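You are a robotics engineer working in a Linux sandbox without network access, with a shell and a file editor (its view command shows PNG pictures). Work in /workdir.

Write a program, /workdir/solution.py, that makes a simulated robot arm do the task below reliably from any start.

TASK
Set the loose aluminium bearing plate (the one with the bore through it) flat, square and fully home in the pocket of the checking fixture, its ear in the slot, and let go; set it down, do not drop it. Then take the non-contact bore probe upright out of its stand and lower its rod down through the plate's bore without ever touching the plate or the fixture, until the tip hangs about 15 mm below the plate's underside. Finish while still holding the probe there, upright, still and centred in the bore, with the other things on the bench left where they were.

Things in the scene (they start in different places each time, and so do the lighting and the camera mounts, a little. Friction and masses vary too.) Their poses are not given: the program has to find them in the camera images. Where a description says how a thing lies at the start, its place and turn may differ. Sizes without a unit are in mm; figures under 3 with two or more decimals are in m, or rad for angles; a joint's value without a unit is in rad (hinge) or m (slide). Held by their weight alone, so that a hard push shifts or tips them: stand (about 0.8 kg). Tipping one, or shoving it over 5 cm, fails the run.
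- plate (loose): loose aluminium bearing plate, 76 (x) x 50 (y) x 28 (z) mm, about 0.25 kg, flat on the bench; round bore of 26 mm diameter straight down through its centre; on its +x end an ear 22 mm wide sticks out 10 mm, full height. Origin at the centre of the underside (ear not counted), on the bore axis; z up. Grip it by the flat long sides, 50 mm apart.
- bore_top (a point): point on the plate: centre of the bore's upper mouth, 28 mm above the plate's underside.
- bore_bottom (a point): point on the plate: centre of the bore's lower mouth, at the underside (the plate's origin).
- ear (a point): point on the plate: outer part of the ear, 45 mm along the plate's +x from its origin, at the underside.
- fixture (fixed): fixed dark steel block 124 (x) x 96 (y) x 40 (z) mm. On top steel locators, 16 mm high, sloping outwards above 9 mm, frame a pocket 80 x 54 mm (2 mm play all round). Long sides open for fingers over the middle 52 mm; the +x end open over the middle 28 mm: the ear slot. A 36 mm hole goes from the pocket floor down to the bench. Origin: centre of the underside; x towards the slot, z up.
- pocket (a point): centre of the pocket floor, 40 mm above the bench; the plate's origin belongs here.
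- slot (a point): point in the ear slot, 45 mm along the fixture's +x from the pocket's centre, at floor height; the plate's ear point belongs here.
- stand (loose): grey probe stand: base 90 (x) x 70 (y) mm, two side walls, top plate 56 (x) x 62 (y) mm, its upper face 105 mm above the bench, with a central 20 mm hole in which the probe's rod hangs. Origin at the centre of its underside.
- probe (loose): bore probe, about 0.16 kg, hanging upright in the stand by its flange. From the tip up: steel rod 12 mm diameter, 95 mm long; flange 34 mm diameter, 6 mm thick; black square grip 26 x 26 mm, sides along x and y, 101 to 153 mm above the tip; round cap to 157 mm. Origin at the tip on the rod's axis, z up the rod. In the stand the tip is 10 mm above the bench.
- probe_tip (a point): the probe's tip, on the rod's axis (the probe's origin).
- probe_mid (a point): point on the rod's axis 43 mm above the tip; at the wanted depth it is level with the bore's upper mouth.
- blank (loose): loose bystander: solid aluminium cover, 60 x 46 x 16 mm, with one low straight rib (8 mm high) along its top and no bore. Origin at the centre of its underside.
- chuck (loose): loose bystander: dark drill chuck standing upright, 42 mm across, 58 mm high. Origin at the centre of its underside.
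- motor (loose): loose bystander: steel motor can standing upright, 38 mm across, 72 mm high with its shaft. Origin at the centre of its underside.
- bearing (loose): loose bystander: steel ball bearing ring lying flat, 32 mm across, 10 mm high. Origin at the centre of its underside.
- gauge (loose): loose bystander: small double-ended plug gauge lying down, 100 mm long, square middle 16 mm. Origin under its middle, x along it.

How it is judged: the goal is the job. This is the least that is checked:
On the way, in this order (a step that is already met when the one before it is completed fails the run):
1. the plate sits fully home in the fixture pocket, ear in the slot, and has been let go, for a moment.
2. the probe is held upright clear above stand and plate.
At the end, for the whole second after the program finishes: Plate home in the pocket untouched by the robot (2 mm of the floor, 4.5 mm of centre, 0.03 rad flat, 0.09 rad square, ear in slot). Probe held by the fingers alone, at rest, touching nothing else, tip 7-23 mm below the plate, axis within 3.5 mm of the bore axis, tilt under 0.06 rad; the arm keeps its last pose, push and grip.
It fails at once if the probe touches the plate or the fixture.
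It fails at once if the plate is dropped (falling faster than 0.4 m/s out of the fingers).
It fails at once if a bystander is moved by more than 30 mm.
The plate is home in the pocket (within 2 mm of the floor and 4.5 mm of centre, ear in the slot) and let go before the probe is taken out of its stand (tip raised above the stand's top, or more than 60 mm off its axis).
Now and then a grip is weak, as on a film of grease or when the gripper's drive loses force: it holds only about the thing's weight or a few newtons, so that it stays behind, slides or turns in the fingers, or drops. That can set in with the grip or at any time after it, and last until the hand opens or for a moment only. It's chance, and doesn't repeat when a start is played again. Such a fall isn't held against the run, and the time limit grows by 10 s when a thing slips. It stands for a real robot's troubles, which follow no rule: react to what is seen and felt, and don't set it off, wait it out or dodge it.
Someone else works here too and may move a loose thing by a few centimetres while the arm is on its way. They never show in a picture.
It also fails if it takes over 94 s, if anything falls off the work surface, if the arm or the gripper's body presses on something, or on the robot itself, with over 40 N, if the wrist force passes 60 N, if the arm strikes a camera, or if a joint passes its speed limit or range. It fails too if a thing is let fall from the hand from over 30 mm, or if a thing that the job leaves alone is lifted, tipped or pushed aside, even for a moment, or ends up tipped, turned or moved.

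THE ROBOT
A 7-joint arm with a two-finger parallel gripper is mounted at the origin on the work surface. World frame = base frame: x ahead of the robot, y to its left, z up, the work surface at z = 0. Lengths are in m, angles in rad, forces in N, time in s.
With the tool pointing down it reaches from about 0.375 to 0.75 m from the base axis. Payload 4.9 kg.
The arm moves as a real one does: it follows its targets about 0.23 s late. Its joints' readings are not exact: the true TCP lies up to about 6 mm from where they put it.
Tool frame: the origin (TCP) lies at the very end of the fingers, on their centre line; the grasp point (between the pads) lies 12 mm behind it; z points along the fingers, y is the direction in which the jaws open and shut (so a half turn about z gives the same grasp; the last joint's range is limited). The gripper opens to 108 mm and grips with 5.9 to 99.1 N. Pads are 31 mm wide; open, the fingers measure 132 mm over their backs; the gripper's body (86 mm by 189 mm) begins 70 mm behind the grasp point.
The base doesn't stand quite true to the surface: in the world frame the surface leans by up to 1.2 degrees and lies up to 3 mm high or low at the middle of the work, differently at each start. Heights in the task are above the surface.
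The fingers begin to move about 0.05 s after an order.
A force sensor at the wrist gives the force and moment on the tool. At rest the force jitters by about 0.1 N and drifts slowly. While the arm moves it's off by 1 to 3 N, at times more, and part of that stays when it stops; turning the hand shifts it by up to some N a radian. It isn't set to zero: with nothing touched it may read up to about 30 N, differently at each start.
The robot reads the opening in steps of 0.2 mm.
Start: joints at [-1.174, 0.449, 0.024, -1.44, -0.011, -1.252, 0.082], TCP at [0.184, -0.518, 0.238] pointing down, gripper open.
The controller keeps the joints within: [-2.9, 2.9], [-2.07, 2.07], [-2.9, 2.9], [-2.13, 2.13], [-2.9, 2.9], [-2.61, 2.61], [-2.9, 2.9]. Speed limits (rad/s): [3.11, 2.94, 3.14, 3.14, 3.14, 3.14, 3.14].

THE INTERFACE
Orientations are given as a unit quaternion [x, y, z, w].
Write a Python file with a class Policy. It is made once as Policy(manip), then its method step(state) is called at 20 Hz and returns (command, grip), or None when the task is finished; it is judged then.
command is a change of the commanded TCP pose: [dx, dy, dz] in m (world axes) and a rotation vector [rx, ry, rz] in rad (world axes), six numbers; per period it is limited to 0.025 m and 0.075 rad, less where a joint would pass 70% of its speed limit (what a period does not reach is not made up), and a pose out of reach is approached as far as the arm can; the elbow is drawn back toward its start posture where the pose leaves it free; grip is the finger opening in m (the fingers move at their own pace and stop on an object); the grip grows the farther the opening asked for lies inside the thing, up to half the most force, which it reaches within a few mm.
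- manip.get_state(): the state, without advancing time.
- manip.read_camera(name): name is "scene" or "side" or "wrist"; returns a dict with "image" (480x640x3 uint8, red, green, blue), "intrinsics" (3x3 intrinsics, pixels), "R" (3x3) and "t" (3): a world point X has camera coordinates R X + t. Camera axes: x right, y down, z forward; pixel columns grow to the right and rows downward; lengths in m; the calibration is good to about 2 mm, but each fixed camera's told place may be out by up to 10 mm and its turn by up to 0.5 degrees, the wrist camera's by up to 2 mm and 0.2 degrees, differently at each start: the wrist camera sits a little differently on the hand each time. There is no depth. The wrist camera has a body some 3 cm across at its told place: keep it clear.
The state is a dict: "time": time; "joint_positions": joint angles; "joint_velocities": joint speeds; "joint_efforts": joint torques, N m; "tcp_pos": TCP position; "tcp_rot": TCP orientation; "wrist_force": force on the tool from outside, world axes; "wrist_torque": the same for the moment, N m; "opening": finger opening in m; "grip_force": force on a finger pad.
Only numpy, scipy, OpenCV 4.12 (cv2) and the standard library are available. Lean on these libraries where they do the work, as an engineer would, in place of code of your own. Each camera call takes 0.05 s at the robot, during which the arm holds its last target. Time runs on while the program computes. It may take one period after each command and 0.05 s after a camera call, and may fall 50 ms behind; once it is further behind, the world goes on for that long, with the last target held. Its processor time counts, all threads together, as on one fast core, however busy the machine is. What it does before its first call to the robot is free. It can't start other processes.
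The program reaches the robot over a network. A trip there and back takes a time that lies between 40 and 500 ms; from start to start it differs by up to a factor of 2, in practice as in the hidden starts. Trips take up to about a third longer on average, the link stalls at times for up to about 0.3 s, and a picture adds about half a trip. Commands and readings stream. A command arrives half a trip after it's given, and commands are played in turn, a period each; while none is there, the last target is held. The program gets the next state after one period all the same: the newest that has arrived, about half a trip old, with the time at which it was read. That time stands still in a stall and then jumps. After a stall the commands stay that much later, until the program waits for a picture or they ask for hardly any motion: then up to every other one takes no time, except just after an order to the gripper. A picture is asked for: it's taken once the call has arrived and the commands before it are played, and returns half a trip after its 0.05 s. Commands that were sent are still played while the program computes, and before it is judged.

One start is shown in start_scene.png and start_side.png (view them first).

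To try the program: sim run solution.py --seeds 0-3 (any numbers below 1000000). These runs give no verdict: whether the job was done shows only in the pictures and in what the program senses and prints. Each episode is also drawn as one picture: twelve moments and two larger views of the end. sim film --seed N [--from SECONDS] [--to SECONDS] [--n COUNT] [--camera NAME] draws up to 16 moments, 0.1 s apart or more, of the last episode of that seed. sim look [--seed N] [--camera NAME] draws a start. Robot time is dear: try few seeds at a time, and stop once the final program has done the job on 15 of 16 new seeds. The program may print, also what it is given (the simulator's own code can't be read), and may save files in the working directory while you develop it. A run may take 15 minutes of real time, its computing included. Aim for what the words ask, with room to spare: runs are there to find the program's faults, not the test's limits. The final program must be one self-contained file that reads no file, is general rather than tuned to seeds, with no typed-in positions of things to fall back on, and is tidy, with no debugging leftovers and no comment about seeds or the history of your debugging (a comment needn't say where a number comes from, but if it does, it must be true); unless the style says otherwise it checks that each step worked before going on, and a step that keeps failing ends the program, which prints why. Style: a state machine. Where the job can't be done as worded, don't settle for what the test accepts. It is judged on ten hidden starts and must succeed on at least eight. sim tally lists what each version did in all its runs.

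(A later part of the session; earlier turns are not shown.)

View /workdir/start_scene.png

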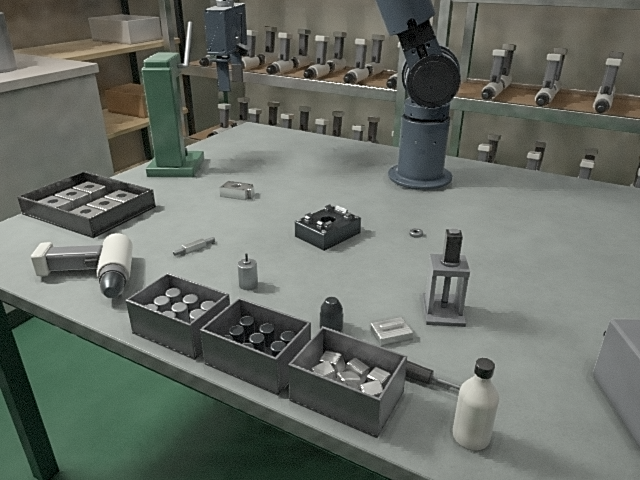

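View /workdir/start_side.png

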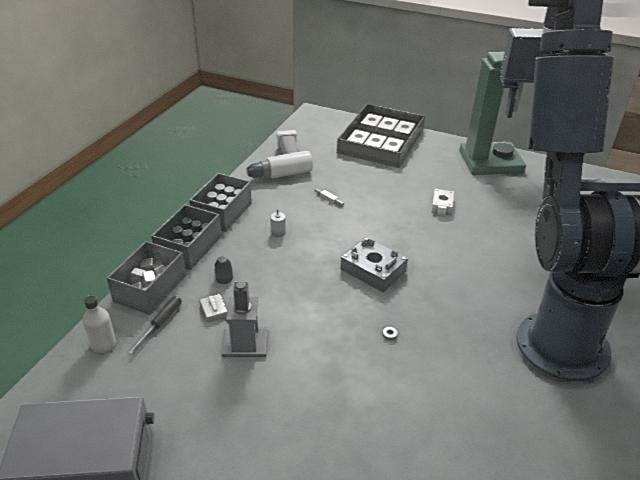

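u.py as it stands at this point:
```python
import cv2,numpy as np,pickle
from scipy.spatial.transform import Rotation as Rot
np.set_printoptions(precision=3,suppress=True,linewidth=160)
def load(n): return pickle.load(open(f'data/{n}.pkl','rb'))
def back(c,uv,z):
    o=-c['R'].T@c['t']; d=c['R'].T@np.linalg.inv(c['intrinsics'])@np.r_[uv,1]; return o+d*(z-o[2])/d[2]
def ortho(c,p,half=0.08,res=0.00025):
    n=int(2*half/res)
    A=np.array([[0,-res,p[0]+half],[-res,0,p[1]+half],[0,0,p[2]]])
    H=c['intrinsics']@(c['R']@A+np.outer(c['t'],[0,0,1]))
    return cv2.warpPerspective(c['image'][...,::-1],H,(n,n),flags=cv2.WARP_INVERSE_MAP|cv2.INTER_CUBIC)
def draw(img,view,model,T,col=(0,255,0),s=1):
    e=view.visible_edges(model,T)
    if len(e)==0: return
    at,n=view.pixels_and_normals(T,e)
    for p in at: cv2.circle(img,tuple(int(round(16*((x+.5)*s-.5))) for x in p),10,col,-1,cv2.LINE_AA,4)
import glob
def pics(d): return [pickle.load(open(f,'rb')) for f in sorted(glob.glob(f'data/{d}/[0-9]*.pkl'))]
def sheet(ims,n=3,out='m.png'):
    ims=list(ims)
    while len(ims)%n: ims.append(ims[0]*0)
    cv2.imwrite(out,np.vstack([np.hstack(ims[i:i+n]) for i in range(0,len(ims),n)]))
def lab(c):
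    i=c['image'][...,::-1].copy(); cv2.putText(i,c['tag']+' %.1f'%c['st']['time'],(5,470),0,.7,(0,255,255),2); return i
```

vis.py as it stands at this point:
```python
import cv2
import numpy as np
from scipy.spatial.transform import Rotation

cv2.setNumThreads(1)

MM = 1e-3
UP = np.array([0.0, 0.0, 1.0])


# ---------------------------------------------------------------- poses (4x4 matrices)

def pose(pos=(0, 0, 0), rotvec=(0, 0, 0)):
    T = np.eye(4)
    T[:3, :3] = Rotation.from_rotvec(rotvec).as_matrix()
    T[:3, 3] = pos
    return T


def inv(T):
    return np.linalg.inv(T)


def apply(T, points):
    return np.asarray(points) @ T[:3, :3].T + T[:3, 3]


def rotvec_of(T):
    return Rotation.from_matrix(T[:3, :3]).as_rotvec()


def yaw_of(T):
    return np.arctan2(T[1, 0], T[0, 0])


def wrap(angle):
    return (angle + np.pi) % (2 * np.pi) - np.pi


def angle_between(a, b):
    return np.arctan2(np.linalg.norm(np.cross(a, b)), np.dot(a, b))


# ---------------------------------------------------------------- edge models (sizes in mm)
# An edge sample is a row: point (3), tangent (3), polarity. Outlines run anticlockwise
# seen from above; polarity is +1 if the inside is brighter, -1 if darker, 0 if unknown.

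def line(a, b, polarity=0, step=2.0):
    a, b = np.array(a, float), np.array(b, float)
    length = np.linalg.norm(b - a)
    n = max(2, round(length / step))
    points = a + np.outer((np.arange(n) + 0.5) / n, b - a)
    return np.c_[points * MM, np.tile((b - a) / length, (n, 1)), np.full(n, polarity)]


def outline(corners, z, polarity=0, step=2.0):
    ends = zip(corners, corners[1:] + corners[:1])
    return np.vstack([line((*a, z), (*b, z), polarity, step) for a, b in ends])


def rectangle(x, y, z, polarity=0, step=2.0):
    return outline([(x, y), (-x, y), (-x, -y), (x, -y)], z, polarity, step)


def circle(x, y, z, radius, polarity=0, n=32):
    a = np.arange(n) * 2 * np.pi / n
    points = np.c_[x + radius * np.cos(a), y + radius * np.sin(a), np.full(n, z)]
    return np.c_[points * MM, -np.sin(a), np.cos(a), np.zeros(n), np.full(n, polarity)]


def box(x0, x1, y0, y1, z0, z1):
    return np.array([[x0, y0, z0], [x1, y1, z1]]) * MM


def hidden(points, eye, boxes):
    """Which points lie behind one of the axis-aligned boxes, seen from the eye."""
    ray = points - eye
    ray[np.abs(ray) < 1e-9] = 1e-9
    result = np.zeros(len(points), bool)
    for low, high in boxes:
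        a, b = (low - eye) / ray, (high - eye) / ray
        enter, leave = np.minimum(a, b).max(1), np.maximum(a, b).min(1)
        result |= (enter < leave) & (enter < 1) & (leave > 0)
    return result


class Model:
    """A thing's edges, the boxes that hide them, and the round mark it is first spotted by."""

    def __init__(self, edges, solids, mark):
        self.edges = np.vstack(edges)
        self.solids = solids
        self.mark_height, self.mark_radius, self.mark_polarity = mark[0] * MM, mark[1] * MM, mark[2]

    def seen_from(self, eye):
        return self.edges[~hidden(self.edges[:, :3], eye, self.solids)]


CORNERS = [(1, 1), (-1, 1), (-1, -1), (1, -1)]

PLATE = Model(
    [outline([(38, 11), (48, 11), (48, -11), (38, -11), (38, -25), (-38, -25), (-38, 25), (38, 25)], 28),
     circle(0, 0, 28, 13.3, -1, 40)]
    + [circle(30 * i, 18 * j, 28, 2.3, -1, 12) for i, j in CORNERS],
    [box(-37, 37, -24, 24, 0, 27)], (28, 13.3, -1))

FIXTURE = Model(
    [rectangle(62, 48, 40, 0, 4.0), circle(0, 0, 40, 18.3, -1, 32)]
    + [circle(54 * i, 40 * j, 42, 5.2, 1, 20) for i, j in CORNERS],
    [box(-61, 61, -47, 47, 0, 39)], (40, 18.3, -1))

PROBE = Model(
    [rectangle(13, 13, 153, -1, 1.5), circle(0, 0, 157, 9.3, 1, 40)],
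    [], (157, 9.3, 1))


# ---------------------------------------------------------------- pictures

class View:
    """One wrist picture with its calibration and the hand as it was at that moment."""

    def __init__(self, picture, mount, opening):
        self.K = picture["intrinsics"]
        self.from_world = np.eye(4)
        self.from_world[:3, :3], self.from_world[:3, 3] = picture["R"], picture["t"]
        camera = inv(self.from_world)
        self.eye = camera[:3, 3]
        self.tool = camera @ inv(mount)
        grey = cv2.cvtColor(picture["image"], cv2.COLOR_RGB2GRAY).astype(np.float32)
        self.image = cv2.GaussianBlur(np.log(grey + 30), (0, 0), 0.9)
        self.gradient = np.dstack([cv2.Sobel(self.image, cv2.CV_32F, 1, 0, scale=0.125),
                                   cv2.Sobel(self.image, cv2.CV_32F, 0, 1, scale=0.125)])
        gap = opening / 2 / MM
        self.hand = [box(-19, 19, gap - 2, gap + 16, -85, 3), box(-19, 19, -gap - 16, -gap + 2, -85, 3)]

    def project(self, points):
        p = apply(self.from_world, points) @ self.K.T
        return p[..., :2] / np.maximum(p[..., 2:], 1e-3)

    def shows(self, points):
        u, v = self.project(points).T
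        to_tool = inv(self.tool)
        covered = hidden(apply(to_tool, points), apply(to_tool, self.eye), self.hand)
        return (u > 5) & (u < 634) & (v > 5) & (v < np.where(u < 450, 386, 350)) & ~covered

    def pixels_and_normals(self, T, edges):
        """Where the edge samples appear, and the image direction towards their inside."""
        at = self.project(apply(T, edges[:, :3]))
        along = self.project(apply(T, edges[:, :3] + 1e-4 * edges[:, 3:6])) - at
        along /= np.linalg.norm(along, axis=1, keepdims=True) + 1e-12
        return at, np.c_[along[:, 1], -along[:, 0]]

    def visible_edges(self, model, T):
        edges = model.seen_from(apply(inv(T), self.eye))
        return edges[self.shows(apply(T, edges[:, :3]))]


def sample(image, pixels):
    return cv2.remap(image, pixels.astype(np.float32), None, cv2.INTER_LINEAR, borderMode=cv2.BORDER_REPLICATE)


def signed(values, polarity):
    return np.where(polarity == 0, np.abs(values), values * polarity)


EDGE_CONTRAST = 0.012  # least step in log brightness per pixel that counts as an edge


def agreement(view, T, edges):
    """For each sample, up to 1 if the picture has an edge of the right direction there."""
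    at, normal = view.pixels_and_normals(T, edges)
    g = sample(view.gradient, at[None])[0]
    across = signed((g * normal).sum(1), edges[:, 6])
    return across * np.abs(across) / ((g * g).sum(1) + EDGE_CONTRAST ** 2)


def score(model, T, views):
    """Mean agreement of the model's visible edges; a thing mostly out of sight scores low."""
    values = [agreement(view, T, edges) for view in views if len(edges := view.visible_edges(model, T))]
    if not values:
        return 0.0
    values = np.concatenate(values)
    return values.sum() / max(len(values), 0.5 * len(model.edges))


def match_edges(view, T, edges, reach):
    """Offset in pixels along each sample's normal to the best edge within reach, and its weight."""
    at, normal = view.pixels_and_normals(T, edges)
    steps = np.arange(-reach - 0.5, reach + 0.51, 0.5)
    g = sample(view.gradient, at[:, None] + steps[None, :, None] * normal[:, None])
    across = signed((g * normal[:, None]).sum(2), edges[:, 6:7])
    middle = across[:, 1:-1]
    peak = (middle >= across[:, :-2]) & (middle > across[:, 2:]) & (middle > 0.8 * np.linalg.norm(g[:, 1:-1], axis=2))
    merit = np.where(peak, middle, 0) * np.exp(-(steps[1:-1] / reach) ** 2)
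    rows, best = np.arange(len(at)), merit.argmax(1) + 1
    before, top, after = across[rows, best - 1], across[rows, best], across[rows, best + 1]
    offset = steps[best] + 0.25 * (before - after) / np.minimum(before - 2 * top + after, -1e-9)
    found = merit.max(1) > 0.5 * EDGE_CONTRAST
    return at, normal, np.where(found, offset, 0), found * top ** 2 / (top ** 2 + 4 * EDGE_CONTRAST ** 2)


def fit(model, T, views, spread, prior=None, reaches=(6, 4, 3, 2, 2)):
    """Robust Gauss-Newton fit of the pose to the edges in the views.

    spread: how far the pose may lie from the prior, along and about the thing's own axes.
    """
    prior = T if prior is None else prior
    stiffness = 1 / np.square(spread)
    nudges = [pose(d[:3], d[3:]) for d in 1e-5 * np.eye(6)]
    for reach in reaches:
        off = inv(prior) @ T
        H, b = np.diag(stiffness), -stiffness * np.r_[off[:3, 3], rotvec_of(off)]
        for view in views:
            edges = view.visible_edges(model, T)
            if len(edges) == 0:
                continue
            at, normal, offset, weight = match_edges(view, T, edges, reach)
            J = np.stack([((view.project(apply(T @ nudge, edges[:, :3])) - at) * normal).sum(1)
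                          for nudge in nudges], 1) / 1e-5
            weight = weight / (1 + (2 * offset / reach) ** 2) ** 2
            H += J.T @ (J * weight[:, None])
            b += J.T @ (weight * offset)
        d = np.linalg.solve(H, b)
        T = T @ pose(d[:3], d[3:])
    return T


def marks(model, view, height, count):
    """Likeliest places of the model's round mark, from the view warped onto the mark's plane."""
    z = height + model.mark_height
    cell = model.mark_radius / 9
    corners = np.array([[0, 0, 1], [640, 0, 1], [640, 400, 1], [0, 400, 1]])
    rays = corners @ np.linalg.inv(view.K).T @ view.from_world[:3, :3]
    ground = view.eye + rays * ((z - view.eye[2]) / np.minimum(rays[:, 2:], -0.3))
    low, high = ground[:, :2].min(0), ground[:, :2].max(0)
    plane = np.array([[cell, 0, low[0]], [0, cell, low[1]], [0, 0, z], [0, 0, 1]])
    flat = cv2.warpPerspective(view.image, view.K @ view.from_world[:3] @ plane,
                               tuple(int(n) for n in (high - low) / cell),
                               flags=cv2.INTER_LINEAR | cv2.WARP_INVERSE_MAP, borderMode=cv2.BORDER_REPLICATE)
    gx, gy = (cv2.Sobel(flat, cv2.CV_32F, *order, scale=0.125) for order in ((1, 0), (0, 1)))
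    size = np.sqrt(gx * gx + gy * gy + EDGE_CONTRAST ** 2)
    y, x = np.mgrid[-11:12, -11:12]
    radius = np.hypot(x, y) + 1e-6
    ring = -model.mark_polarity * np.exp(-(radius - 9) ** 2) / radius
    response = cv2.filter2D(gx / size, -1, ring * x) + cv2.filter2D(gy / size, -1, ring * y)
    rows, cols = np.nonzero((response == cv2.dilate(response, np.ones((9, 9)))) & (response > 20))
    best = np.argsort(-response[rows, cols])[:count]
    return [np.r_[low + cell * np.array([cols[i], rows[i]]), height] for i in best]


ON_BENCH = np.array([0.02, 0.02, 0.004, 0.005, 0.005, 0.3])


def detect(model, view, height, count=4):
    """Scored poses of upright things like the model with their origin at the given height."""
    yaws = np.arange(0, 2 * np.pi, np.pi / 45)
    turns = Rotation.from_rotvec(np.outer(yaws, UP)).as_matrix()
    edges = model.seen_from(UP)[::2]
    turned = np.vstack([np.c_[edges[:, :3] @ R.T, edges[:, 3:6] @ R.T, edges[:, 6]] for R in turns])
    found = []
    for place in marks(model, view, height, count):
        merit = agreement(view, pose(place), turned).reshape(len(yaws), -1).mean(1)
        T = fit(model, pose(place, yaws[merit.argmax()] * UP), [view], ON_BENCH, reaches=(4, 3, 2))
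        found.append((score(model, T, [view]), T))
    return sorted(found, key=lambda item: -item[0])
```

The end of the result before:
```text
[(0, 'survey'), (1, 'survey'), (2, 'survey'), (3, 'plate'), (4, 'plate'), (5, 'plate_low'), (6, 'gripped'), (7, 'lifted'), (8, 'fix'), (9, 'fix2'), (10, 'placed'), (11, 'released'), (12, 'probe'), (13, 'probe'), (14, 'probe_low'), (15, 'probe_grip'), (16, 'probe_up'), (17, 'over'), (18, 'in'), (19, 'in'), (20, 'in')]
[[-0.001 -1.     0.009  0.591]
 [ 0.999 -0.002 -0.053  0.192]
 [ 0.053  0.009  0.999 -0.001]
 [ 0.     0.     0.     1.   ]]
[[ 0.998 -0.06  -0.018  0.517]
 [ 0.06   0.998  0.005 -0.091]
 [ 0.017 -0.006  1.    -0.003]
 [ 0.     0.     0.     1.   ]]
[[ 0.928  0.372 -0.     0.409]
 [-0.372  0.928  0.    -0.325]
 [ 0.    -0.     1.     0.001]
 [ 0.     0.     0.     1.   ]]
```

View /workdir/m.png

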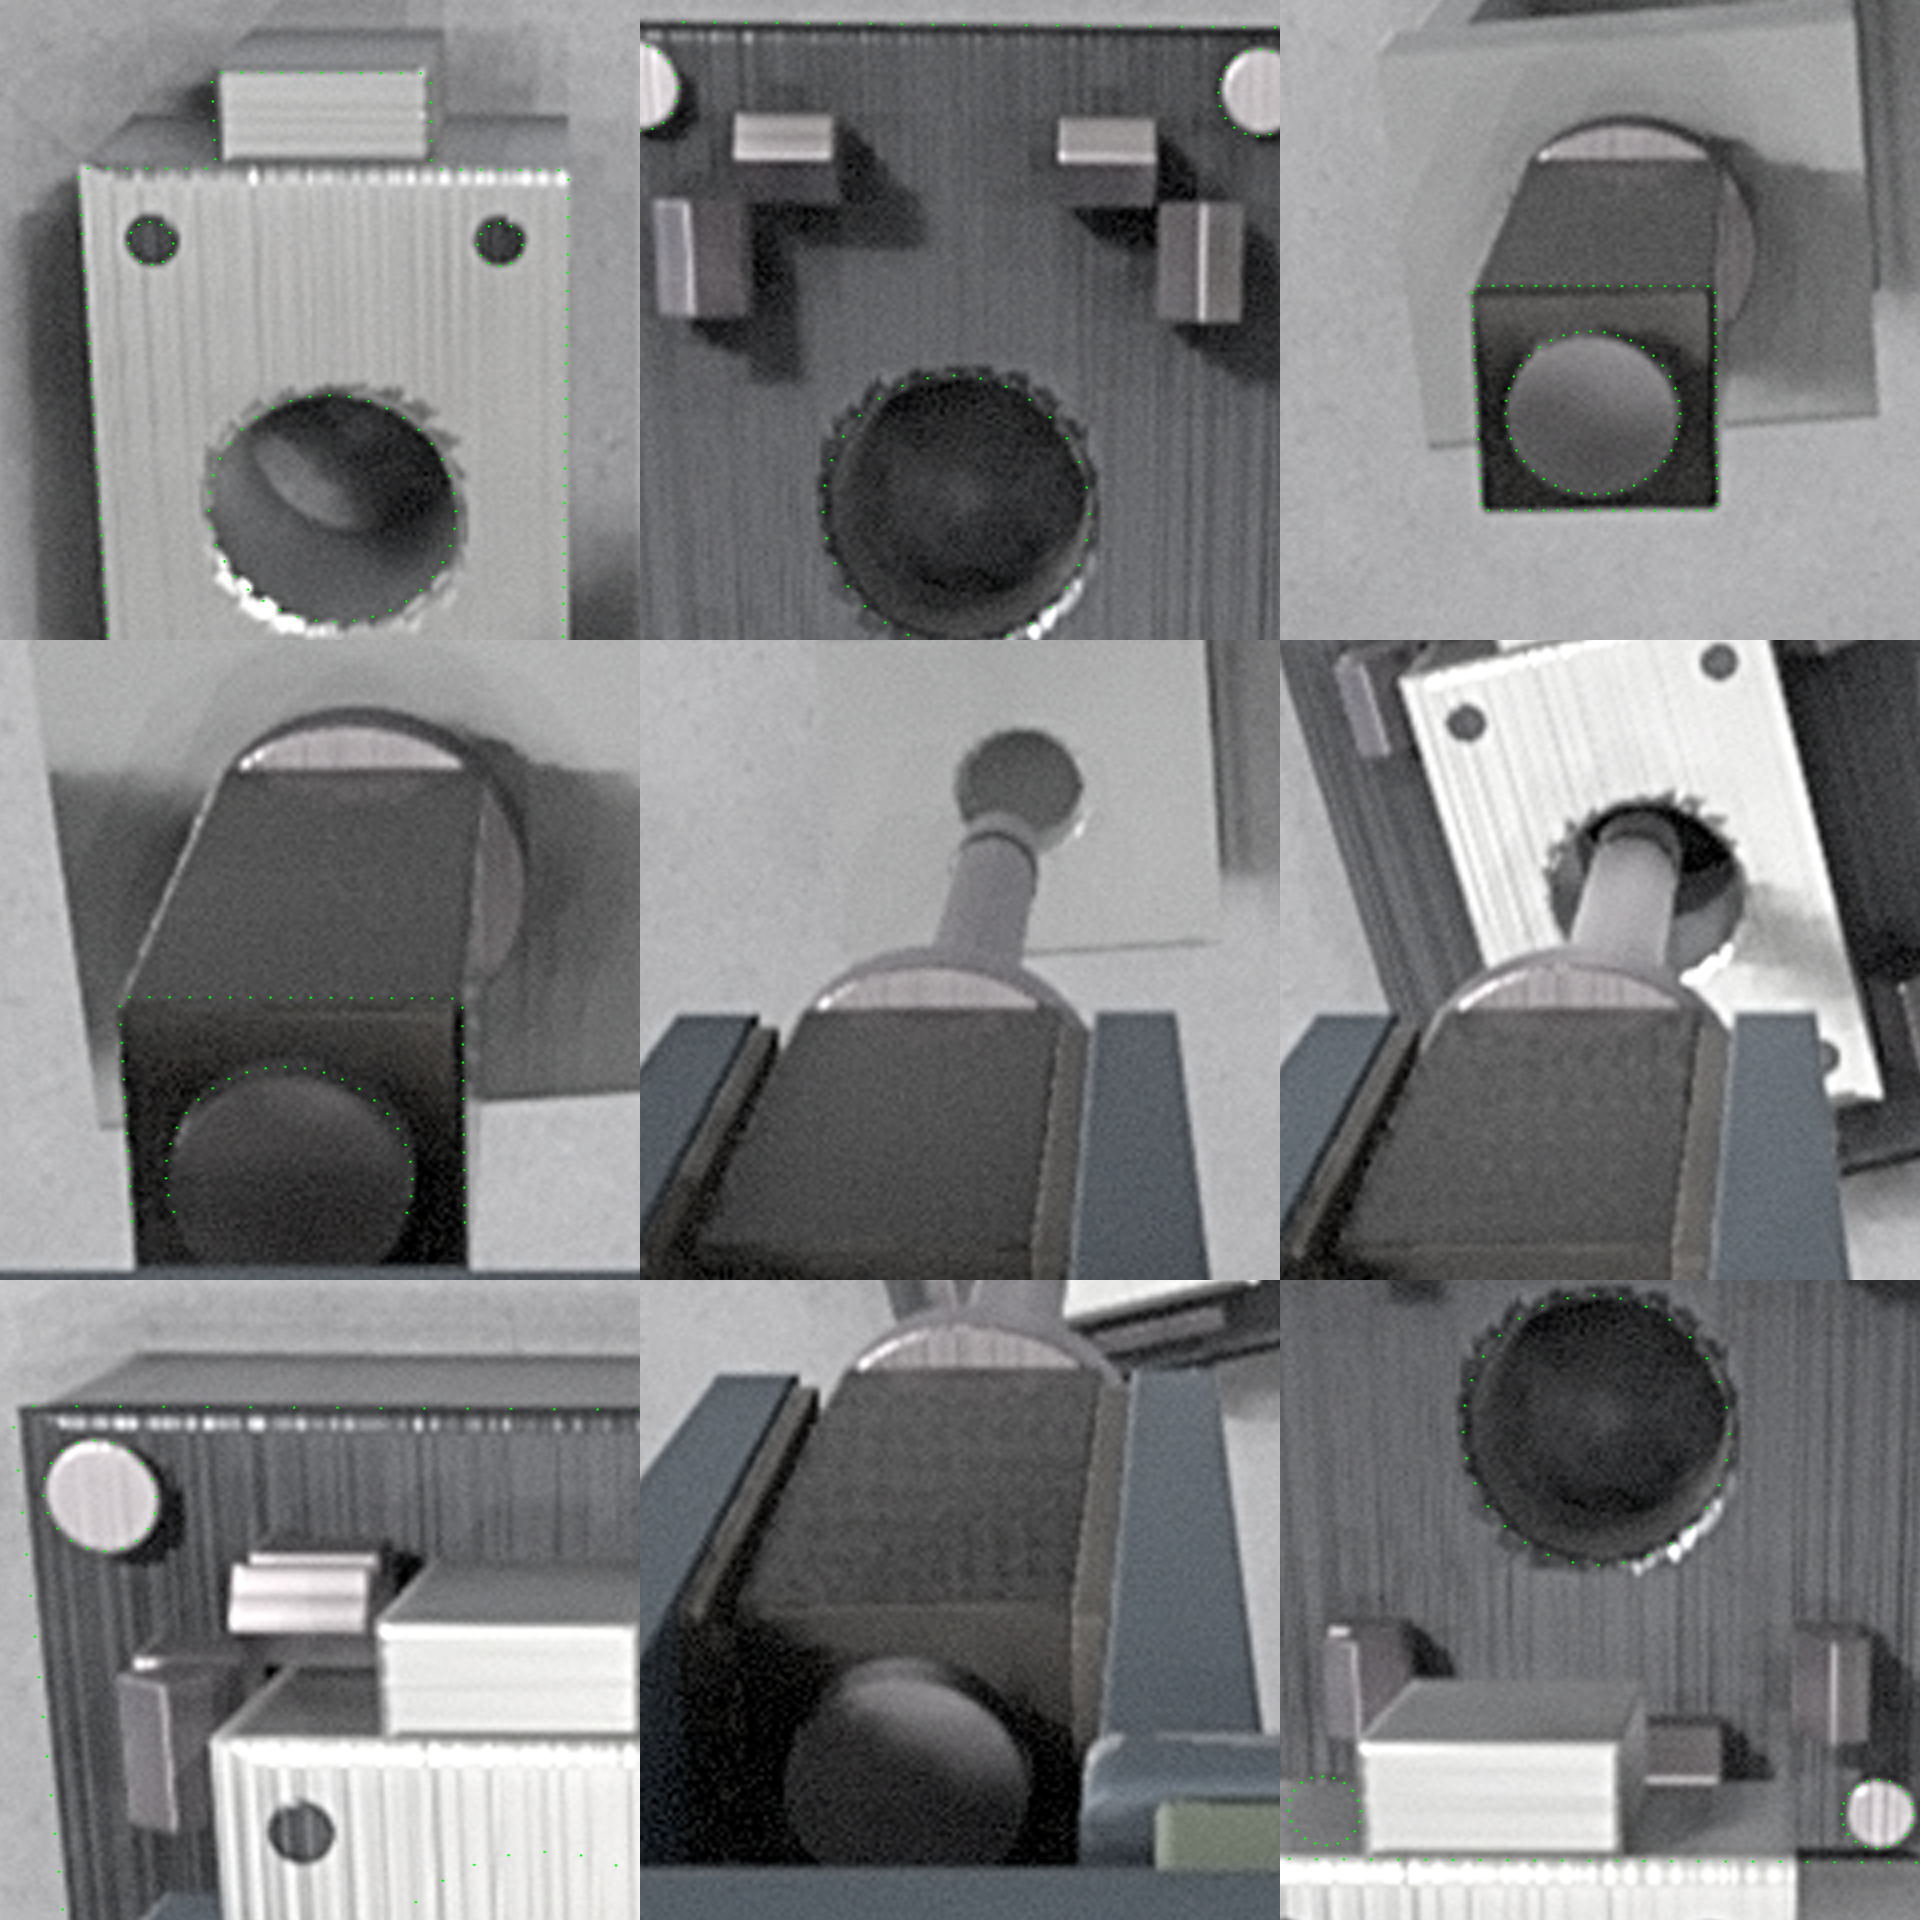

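```bash
cd /workdir; python3 - <<'E'
s=open('vis.py').read()
a=s.index("        self.image = cv2.Gau"); b=s.index("        gap = opening")
s=s[:a]+'''        smooth = cv2.GaussianBlur(grey, (0, 0), 0.9)
        level = cv2.blur(grey, (15, 15)) + 30
        self.image = np.log(smooth + 30)
        self.gradient = np.dstack([cv2.Sobel(smooth, cv2.CV_32F, *order, scale=0.125) / level
                                   for order in ((1, 0), (0, 1))])
'''+s[b:]
open('vis.py','w').write(s)
E
cat > t3.py <<'E'
from u import *
from vis import *
from scipy.optimize import least_squares
mount=pose([.08383,.022,-.18985],[-0.2138,-0.2134,1.561])
P=pics('a_4'); V=[View(c,mount,c['st']['opening']) for c in P]
S=[[View(c,mount,.107) for c in load(f's_{i}')[0][3:]] for i in range(4)]
def bundle(make,p0,groups,names,solids):
    # groups: list of (T,views)
    p=np.array(p0,float); items=[(g,v) for g,(T,vs) in enumerate(groups) for v in vs]
    x=np.r_[p,np.zeros(6*len(groups)+3*len(items))]
    def Ts(x):
        n=len(p);G=x[n:n+6*len(groups)].reshape(-1,6);D=x[n+6*len(groups):].reshape(-1,3)
        return [pose(D[k]*1e-3)@groups[g][0]@pose(G[g,:3]*1e-3,G[g,3:]*.01) for k,(g,v) in enumerate(items)],D,G
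    for reach in (4,3,2,2):
        E=make(x[:len(p)]);obs=[]
        for T,(g,v) in zip(Ts(x)[0],items):
            ok=~hidden(E[:,:3],apply(inv(T),v.eye),solids)&v.shows(apply(T,E[:,:3]))
            at,n,o,w=match_edges(v,T,E[ok],reach);obs.append((ok,at+n*o[:,None],n,np.sqrt(w)))
        def f(x):
            E=make(x[:len(p)]);TT,D,G=Ts(x)
            return np.concatenate([((v.project(apply(T,E[ok,:3]))-q)*n).sum(1)*w for T,(g,v),(ok,q,n,w) in zip(TT,items,obs)]+[D.ravel()*1.0,(x[:len(p)]-p)*.05,G[:,3:5].ravel()*.3])
        r=least_squares(f,x,loss='soft_l1',f_scale=.4,max_nfev=15);x=r.x
    sd=np.sqrt(np.diag(np.linalg.pinv(r.jac.T@r.jac)))*.4
    print({k:(round(float(a),2),round(float(b),2)) for k,a,b in zip(names.split(),x,sd)},np.median(abs(r.fun)))
    for T,(g,v) in zip(Ts(x)[0],items): print(g,T[:3,3]*1e3,T[:2,2])
def grp(m,vs,h):
    f=[(detect(m,v,h),v) for v in vs];f=[(d[0],v) for d,v in f if d and d[0][0]>.85]
    return f[0][0][1],[v for _,v in f]
def plate(p):
    X,Y,ex,ey,ez,R,hx,hy,hr,hz=p
    return np.vstack([line((X,Y,28),(-X,Y,28),step=2.01),line((-X,Y,28),(-X,-Y,28),step=2.01),line((-X,-Y,28),(X,-Y,28),step=2.01),line((X,-Y,28),(X,Y,28),step=2.01)] if 0 else [L((X,Y,28),(-X,Y,28)),L((-X,Y,28),(-X,-Y,28)),L((-X,-Y,28),(X,-Y,28)),L((X,-Y,28),(X,Y,28)),L((ex,-ey,ez),(ex,ey,ez),10),L((ex,ey,ez),(40,ey,ez),5),L((40,-ey,ez),(ex,-ey,ez),5),circle(0,0,28,R,-1,40)]+[circle(hx*i,hy*j,hz,hr,-1,12) for i,j in CORNERS])
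def L(a,b,n=25,pol=0): return line(a,b,pol,np.linalg.norm(np.subtract(a,b))/n)
G=[grp(PLATE,s,0) for s in S]+[(detect(PLATE,V[3],0)[0][1],V[3:6]),(detect(PLATE,V[11],.04)[0][1],[V[11],V[17]])]
bundle(plate,[38,25,48,11,25,13.3,30,18,2.5,28],G,'X Y ex ey ez R hx hy hr hz',[box(-37,37,-24,24,0,27)])
def fix(p):
    X,Y,R,hx,hy,hr,hz=p
    return np.vstack([L((X,Y,40),(-X,Y,40)),L((-X,Y,40),(-X,-Y,40)),L((-X,-Y,40),(X,-Y,40)),L((X,-Y,40),(X,Y,40)),circle(0,0,40,R,-1,32)]+[circle(hx*i,hy*j,hz,hr,1,20) for i,j in CORNERS])
G=[grp(FIXTURE,s,0) for s in S]+[(pose((.5174,-.091,-.003),(0,0,.06)),[V[0],V[1],V[8],V[11],V[17],V[19]])]
bundle(fix,[62,48,18.3,54,40,5.2,42],G,'X Y R hx hy hr hz',[])
def prb(p):
    a,R,cz,fr,fz=p
    return np.vstack([L((a,a,153),(-a,a,153),15),L((-a,a,153),(-a,-a,153),15,-1),L((-a,-a,153),(a,-a,153),15),L((a,-a,153),(a,a,153),15),circle(0,0,cz,R,1,40),circle(0,0,fz,fr,0,40),L((13,-12,101),(13,12,101),15,-1)]+[L((13*i,13*j,103),(13*i,13*j,151),15) for i,j in CORNERS])
G=[(pose((.410,-.325,.003),(0,0,-.38)),[V[0],V[12],V[13],V[14]]),grp(PROBE,S[1][:1],.01),grp(PROBE,S[3][:1],.01)]
bundle(prb,[13,9.2,157,17,101],G,'a R cz fr fz',[box(-12.5,12.5,-12.5,12.5,101,152.5)])
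E
OMP_NUM_THREADS=1 python3 t3.py
```

```text
{'X': (37.11, 0.1), 'Y': (25.35, 0.07), 'ex': (47.59, 0.13), 'ey': (10.6, 0.05), 'ez': (28.32, 0.17), 'R': (13.18, 0.04), 'hx': (30.08, 0.08), 'hy': (18.01, 0.06), 'hr': (2.51, 0.02), 'hz': (29.18, 0.08)} 0.24653818269685196
0 [407.535 334.17   -2.14 ] [ 0.067 -0.017]
1 [526.679 310.687   1.54 ] [0.037 0.02 ]
2 [604.698 169.615   1.359] [-0.01   0.008]
2 [604.349 170.708   1.068] [-0.01   0.008]
3 [468.171 254.221   1.666] [-0.015 -0.02 ]
3 [468.36  253.078  -0.586] [-0.015 -0.02 ]
4 [591.498 190.836  -2.204] [-0.009 -0.002]
4 [591.967 190.788  -1.694] [-0.009 -0.002]
4 [592.169 190.95   -0.963] [-0.009 -0.002]
5 [518.116 -91.611  37.726] [-0.036 -0.008]
5 [518.02  -91.571  39.39 ] [-0.036 -0.008]
{'X': (62.09, 0.06), 'Y': (47.93, 0.05), 'R': (18.23, 0.04), 'hx': (54.0, 0.06), 'hy': (40.0, 0.04), 'hr': (4.99, 0.01), 'hz': (42.82, 0.07)} 0.22206776828252417
0 [446.573 -38.276   1.472] [0.014 0.   ]
0 [445.605 -38.993   1.368] [0.014 0.   ]
0 [445.579 -39.929   1.136] [0.014 0.   ]
1 [572.813  -2.111   0.304] [0.016 0.006]
1 [573.65   -2.322  -0.293] [0.016 0.006]
2 [517.158 -90.359  -1.332] [-0.017 -0.006]
2 [517.094 -89.515  -2.205] [-0.017 -0.006]
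2 [517.378 -89.314  -2.419] [-0.017 -0.006]
3 [586.083  47.34   -0.014] [-0.008 -0.013]
3 [586.346  46.648   0.431] [-0.008 -0.013]
4 [517.064 -90.689  -1.091] [-0.015 -0.004]
4 [517.148 -89.793  -2.114] [-0.015 -0.004]
4 [517.426 -90.779  -2.801] [-0.015 -0.004]
4 [517.346 -90.817  -3.132] [-0.015 -0.004]
4 [517.212 -90.58   -2.802] [-0.015 -0.004]
4 [517.273 -90.89   -2.987] [-0.015 -0.004]
{'a': (13.35, 0.03), 'R': (9.34, 0.03), 'cz': (158.24, 0.1), 'fr': (17.1, 0.05), 'fz': (99.7, 0.25)} 0.23103845117332178
0 [ 410.079 -323.739   -6.074] [-0.016 -0.004]
0 [ 410.515 -323.199   -5.186] [-0.016 -0.004]
0 [ 410.243 -323.052   -4.244] [-0.016 -0.004]
0 [ 410.103 -323.132   -2.532] [-0.016 -0.004]
1 [ 503.815 -324.305   -0.02 ] [-0.034 -0.002]
2 [ 382.14  -243.862   -7.404] [-0.018  0.013]
```

```bash
cd /workdir; python3 - <<'E'
s=open('vis.py').read()
a=s.index("class Model:"); b=s.index("# ---------------------------------------------------------------- pictures")
s=s[:a]+'''class Model:
    """A thing's edges, the boxes that hide them, and the round mark it is first spotted by."""

    def __init__(self, top, sides, solids, mark):
        self.top = np.vstack(top)
        self.edges = np.vstack(top + sides)
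        self.solids = solids
        self.mark_height, self.mark_radius, self.mark_polarity = mark[0] * MM, mark[1] * MM, mark[2]

    def all_edges(self, eye):
        return self.edges

    def seen_from(self, eye):
        edges = self.all_edges(eye)
        return edges[~hidden(edges[:, :3], eye, self.solids)]


class ModelWithRod(Model):
    """The probe with its rod, whose outline turns with the viewpoint."""

    ROD = np.vstack([line((0, 6, 4), (0, 6, 90), step=2.5), line((0, -6, 4), (0, -6, 90), step=2.5)]
                    + [edges[edges[:, 0] > 2 * MM] for edges in   # tip, and the dark band above it
                       (circle(0, 0, 0, 6, 0, 48), circle(0, 0, 8.5, 6, -1, 48), circle(0, 0, 13.5, 6, 1, 48))])

    def all_edges(self, eye):
        return np.vstack([self.edges, moved(self.ROD, pose(rotvec=np.arctan2(eye[1], eye[0]) * UP))])


CORNERS = [(1, 1), (-1, 1), (-1, -1), (1, -1)]

PLATE = Model(
    top=[rectangle(37.4, 25, 27.4, 0, 3.0), line((47.7, -10, 27.4), (47.7, 10, 27.4)),
         line((40, 10.6, 27.4), (47, 10.6, 27.4)), line((40, -10.6, 27.4), (47, -10.6, 27.4)),
         circle(0, 0, 28, 13.1, -1, 32)] + [circle(30 * i, 18 * j, 28.2, 2.5, -1, 16) for i, j in CORNERS],
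    sides=[outline([(38, 11), (48, 11), (48, -11), (38, -11), (38, -25), (-38, -25), (-38, 25), (38, 25)], 0.3, 0, 3.0)],
    solids=[box(-37.3, 37.3, -24.7, 24.7, 0, 27), box(37, 47.6, -10.5, 10.5, 0, 27)],
    mark=(28, 13.1, -1))

FIXTURE = Model(
    top=[rectangle(62, 48, 40, 0, 4.0), circle(0, 0, 40, 18.2, -1, 32)]
        + [circle(54 * i, 40 * j, 42.8, 5, 1, 20) for i, j in CORNERS],
    sides=[], solids=[], mark=(40, 18.2, -1))

PROBE_PARTS = dict(
    top=[rectangle(13, 13, 153, 0, 2.0), circle(0, 0, 157, 9.1, 1, 40)],
    sides=[circle(0, 0, 101, 17, 0, 60), circle(0, 0, 95, 17, 0, 60), rectangle(13, 13, 101, -1, 1.5)]
          + [line((13 * i, 13 * j, 104), (13 * i, 13 * j, 150), step=4.0) for i, j in CORNERS],
    solids=[box(-12.7, 12.7, -12.7, 12.7, 101, 152.7), box(-16, 16, -5, 5, 95, 100.7), box(-5, 5, -16, 16, 95, 100.7),
            box(-14, 14, -9, 9, 95, 100.7), box(-9, 9, -14, 14, 95, 100.7), box(-12, 12, -12, 12, 95, 100.7)],
    mark=(157, 9.1, 1))
PROBE_HEAD = Model(**PROBE_PARTS)
PROBE = ModelWithRod(**PROBE_PARTS)


'''+s[b:]
s=s.replace('''def box(x0''','''def moved(edges, T):
    return np.c_[apply(T, edges[:, :3]), edges[:, 3:6] @ T[:3, :3].T, edges[:, 6]]


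def box(x0''')
s=s.replace("0.5 * len(model.edges))","0.6 * len(model.top))")
a=s.index("    turns = Rotation.from_rotvec(np.outer"); b=s.index("    found = []")
s=s[:a]+"    turned = np.vstack([moved(model.top[::2], pose(rotvec=yaw * UP)) for yaw in yaws])\n"+s[b:]
s+='''

def slot_evidence(T, view):
    """Positive if the fixture's +x end is the open one: it has a gap where the other has a bar."""
    def relief(end, ys):
        x, y = np.meshgrid(end * np.arange(39, 52, 0.5), ys)
        points = apply(T, np.c_[x.ravel(), y.ravel(), np.full(x.size, 54)] * MM)
        if not view.shows(points).all():
            return np.nan
        profile = sample(view.image, view.project(points).reshape(*x.shape, 2)).mean(0)
        return np.abs(np.diff(profile)).sum()

    middle, flank = np.arange(-9, 10), np.arange(20, 26)
    bar = relief(-1, middle) - relief(1, middle)
    flanks = sum(relief(1, side * flank) - relief(-1, side * flank) for side in (1, -1)) / 2
    return np.nan_to_num(bar + flanks)
'''
open('vis.py','w').write(s)
E
cat > t4.py <<'E'
from u import *
from vis import *
mount=pose([.08383,.022,-.18985],[-0.2138,-0.2134,1.561])
P=pics('a_4'); V=[View(c,mount,c['st']['opening']) for c in P]
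S=[[View(c,mount,.107) for c in load(f's_{i}')[0][3:]] for i in range(4)]+[V[:3]+[V[3],V[4],V[8],V[11],V[12],V[13],V[17]]]
for i,s in enumerate(S):
  for nm,m,h in (('pl',PLATE,0),('fx',FIXTURE,0),('pr',PROBE_HEAD,.01)):
    for v in s:
        f=detect(m,v,h)
        if not f or f[0][0]<.45: continue
        T=f[0][1];T2=fit(m,T,[v],np.array([.02,.02,.01,.05,.05,.3]),reaches=(3,2,2,2))
        print(i,nm,[round(float(s),2) for s,_ in f[:2]],T[:3,3]*1e3,round(yaw_of(T),3),T2[:2,2],round(T2[2,3]*1e3,1),round(slot_evidence(T,v),2) if nm=='fx' else '')
FL=pose(rotvec=(np.pi,0,0))
for k in range(5,11):
    v=V[k];T=fit(PLATE,v.tool@pose((-.002,0,.007))@FL,[v],np.array([.01,.01,.01,.005,.1,.01]));H=inv(v.tool)@T
    print(P[k]['tag'],round(score(PLATE,T,[v]),2),H[:3,3]*1e3,rotvec_of(H@FL))
o=[]
for k in range(15,21):
    v=V[k];T=fit(PROBE,v.tool@pose((0,0,.11))@FL,[v],np.array([.01,.01,.005,.005,.1,.01]));H=inv(v.tool)@T
    print(P[k]['tag'],round(score(PROBE,T,[v]),2),H[:3,3]*1e3,rotvec_of(H@FL))
    img=cv2.resize(cv2.convertScaleAbs(P[k]['image'][...,::-1],alpha=1.3),None,fx=3,fy=3,interpolation=cv2.INTER_CUBIC);draw(img,v,PROBE,T,s=3);o.append(img[600:1200,500:1000])
sheet(o)
E
python3 t4.py
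```

View /workdir/m.png

```text
0 pl [0.86, 0.36] [409.784 333.689   0.707] 1.24 [ 0.119 -0.032] 0.2 
0 fx [0.95, 0.28] [447.119 -37.584   0.204] -2.791 [ 0.015 -0.01 ] -0.1 0.0
0 fx [0.89, 0.31] [446.49  -38.886   2.93 ] 0.353 [0.02  0.005] 2.0 1.11
0 fx [0.93, 0.36] [445.744 -40.772   0.034] 0.361 [0.012 0.008] -0.2 0.95
1 pl [0.97, 0.39] [527.976 311.495   1.019] -0.398 [ 0.006 -0.044] 3.2 
1 fx [0.9, 0.24] [573.326  -1.822   0.128] -0.339 [-0.005  0.02 ] 0.9 2.34
1 fx [0.96, 0.24] [574.107  -2.08   -0.203] -0.337 [0.021 0.004] -0.4 0.0
1 pr [0.72, 0.01] [ 497.82  -324.963    8.699] 1.691 [0.012 0.006] 8.5 
2 pl [0.95, 0.33] [604.529 169.582   2.481] 1.579 [-0.023  0.036] 7.8 
2 pl [0.9, 0.37] [603.939 171.119   2.622] 1.58 [-0.022 -0.022] 4.0 
2 fx [0.96, 0.35] [516.639 -91.208   0.048] 0.063 [-0.023 -0.   ] -0.4 1.87
2 fx [0.94, 0.21] [516.481 -89.727  -2.614] 0.058 [-0.008 -0.005] -2.4 1.95
2 fx [0.79, 0.23] [516.794 -89.722  -2.786] 0.056 [-0.015 -0.012] -2.3 0.0
2 pr [0.72, 0.24] [ 410.23  -324.364    3.992] 1.209 [-0.002 -0.011] 0.2 
3 pl [0.94, 0.3] [467.856 252.723   3.759] 3.122 [-0.011 -0.029] 3.3 
3 pl [0.96, 0.35] [468.045 252.753   1.262] 3.123 [-0.017 -0.011] 1.9 
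3 fx [0.92, 0.18] [585.76   46.918  -0.122] -0.333 [-0.006 -0.007] -0.2 0.0
3 fx [0.94, 0.3] [586.27   46.159   0.218] -0.335 [-0.01  -0.015] 0.6 0.0
3 pr [0.75, 0.4] [ 382.36  -244.563    5.619] -0.293 [-0.005  0.011] 2.2 
3 pr [0.89, 0.42] [ 381.751 -244.622    4.96 ] 1.272 [-0.002 -0.012] 1.1 
4 pl [0.92, 0.33] [604.337 169.59    1.711] 1.579 [0.005 0.037] 7.2 
4 pl [0.95, 0.44] [604.518 170.72    1.346] 1.582 [-0.036 -0.019] 3.6 
4 pl [0.95, 0.37] [591.038 191.176  -0.73 ] 1.578 [ 0.028 -0.02 ] -0.7 
4 pl [0.94, 0.28] [592.089 191.353   0.411] 1.582 [-0.015 -0.014] 0.7 
4 fx [0.94, 0.23] [516.628 -91.624   0.492] 0.064 [-0.019  0.004] 0.5 0.0
4 fx [0.95, 0.21] [516.613 -89.948  -2.415] -3.082 [-0.012 -0.005] -1.7 -1.84
4 fx [0.87, 0.21] [516.625 -90.537  -3.378] 0.053 [-0.012 -0.01 ] -3.0 0.0
4 fx [0.78, 0.26] [517.115 -90.815  -2.802] -3.081 [-0.012 -0.007] -2.8 -1.44
4 pr [0.83, 0.33] [ 410.618 -325.421    5.913] -0.367 [0.006 0.002] 3.5 
4 pr [0.84, 0.24] [ 410.135 -323.665    1.139] -0.404 [-0.011 -0.013] 0.0 
4 pr [0.83, 0.17] [ 410.721 -325.011    1.973] -0.38 [-0.017  0.   ] -0.1 
plate_low 0.89 [-1.323  0.377  6.914] [-0.     0.002  0.002]
gripped 0.86 [-1.715 -0.433  8.085] [-0.     0.005  0.004]
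lifted 0.69 [-1.645 -0.35   7.523] [-0.001  0.003  0.002]
fix 0.66 [-1.701 -0.145  7.136] [-0.002 -0.009  0.004]
fix2 0.88 [-1.358 -0.127  6.844] [-0.001  0.     0.004]
placed 0.85 [-1.223  0.132  6.028] [-0.002  0.001 -0.002]
probe_grip 0.44 [  1.808   0.094 107.331] [ 0.     0.008 -0.001]
probe_up 0.77 [  1.226  -1.265 108.458] [0.008 0.008 0.001]
over 0.74 [  1.047  -1.628 108.894] [ 0.009  0.007 -0.002]
in 0.8 [  1.036  -1.495 109.998] [ 0.007  0.011 -0.001]
in 0.76 [  1.241  -1.444 108.562] [ 0.008  0.008 -0.001]
in 0.45 [  0.57   -1.425 109.582] [0.007 0.006 0.   ]
```

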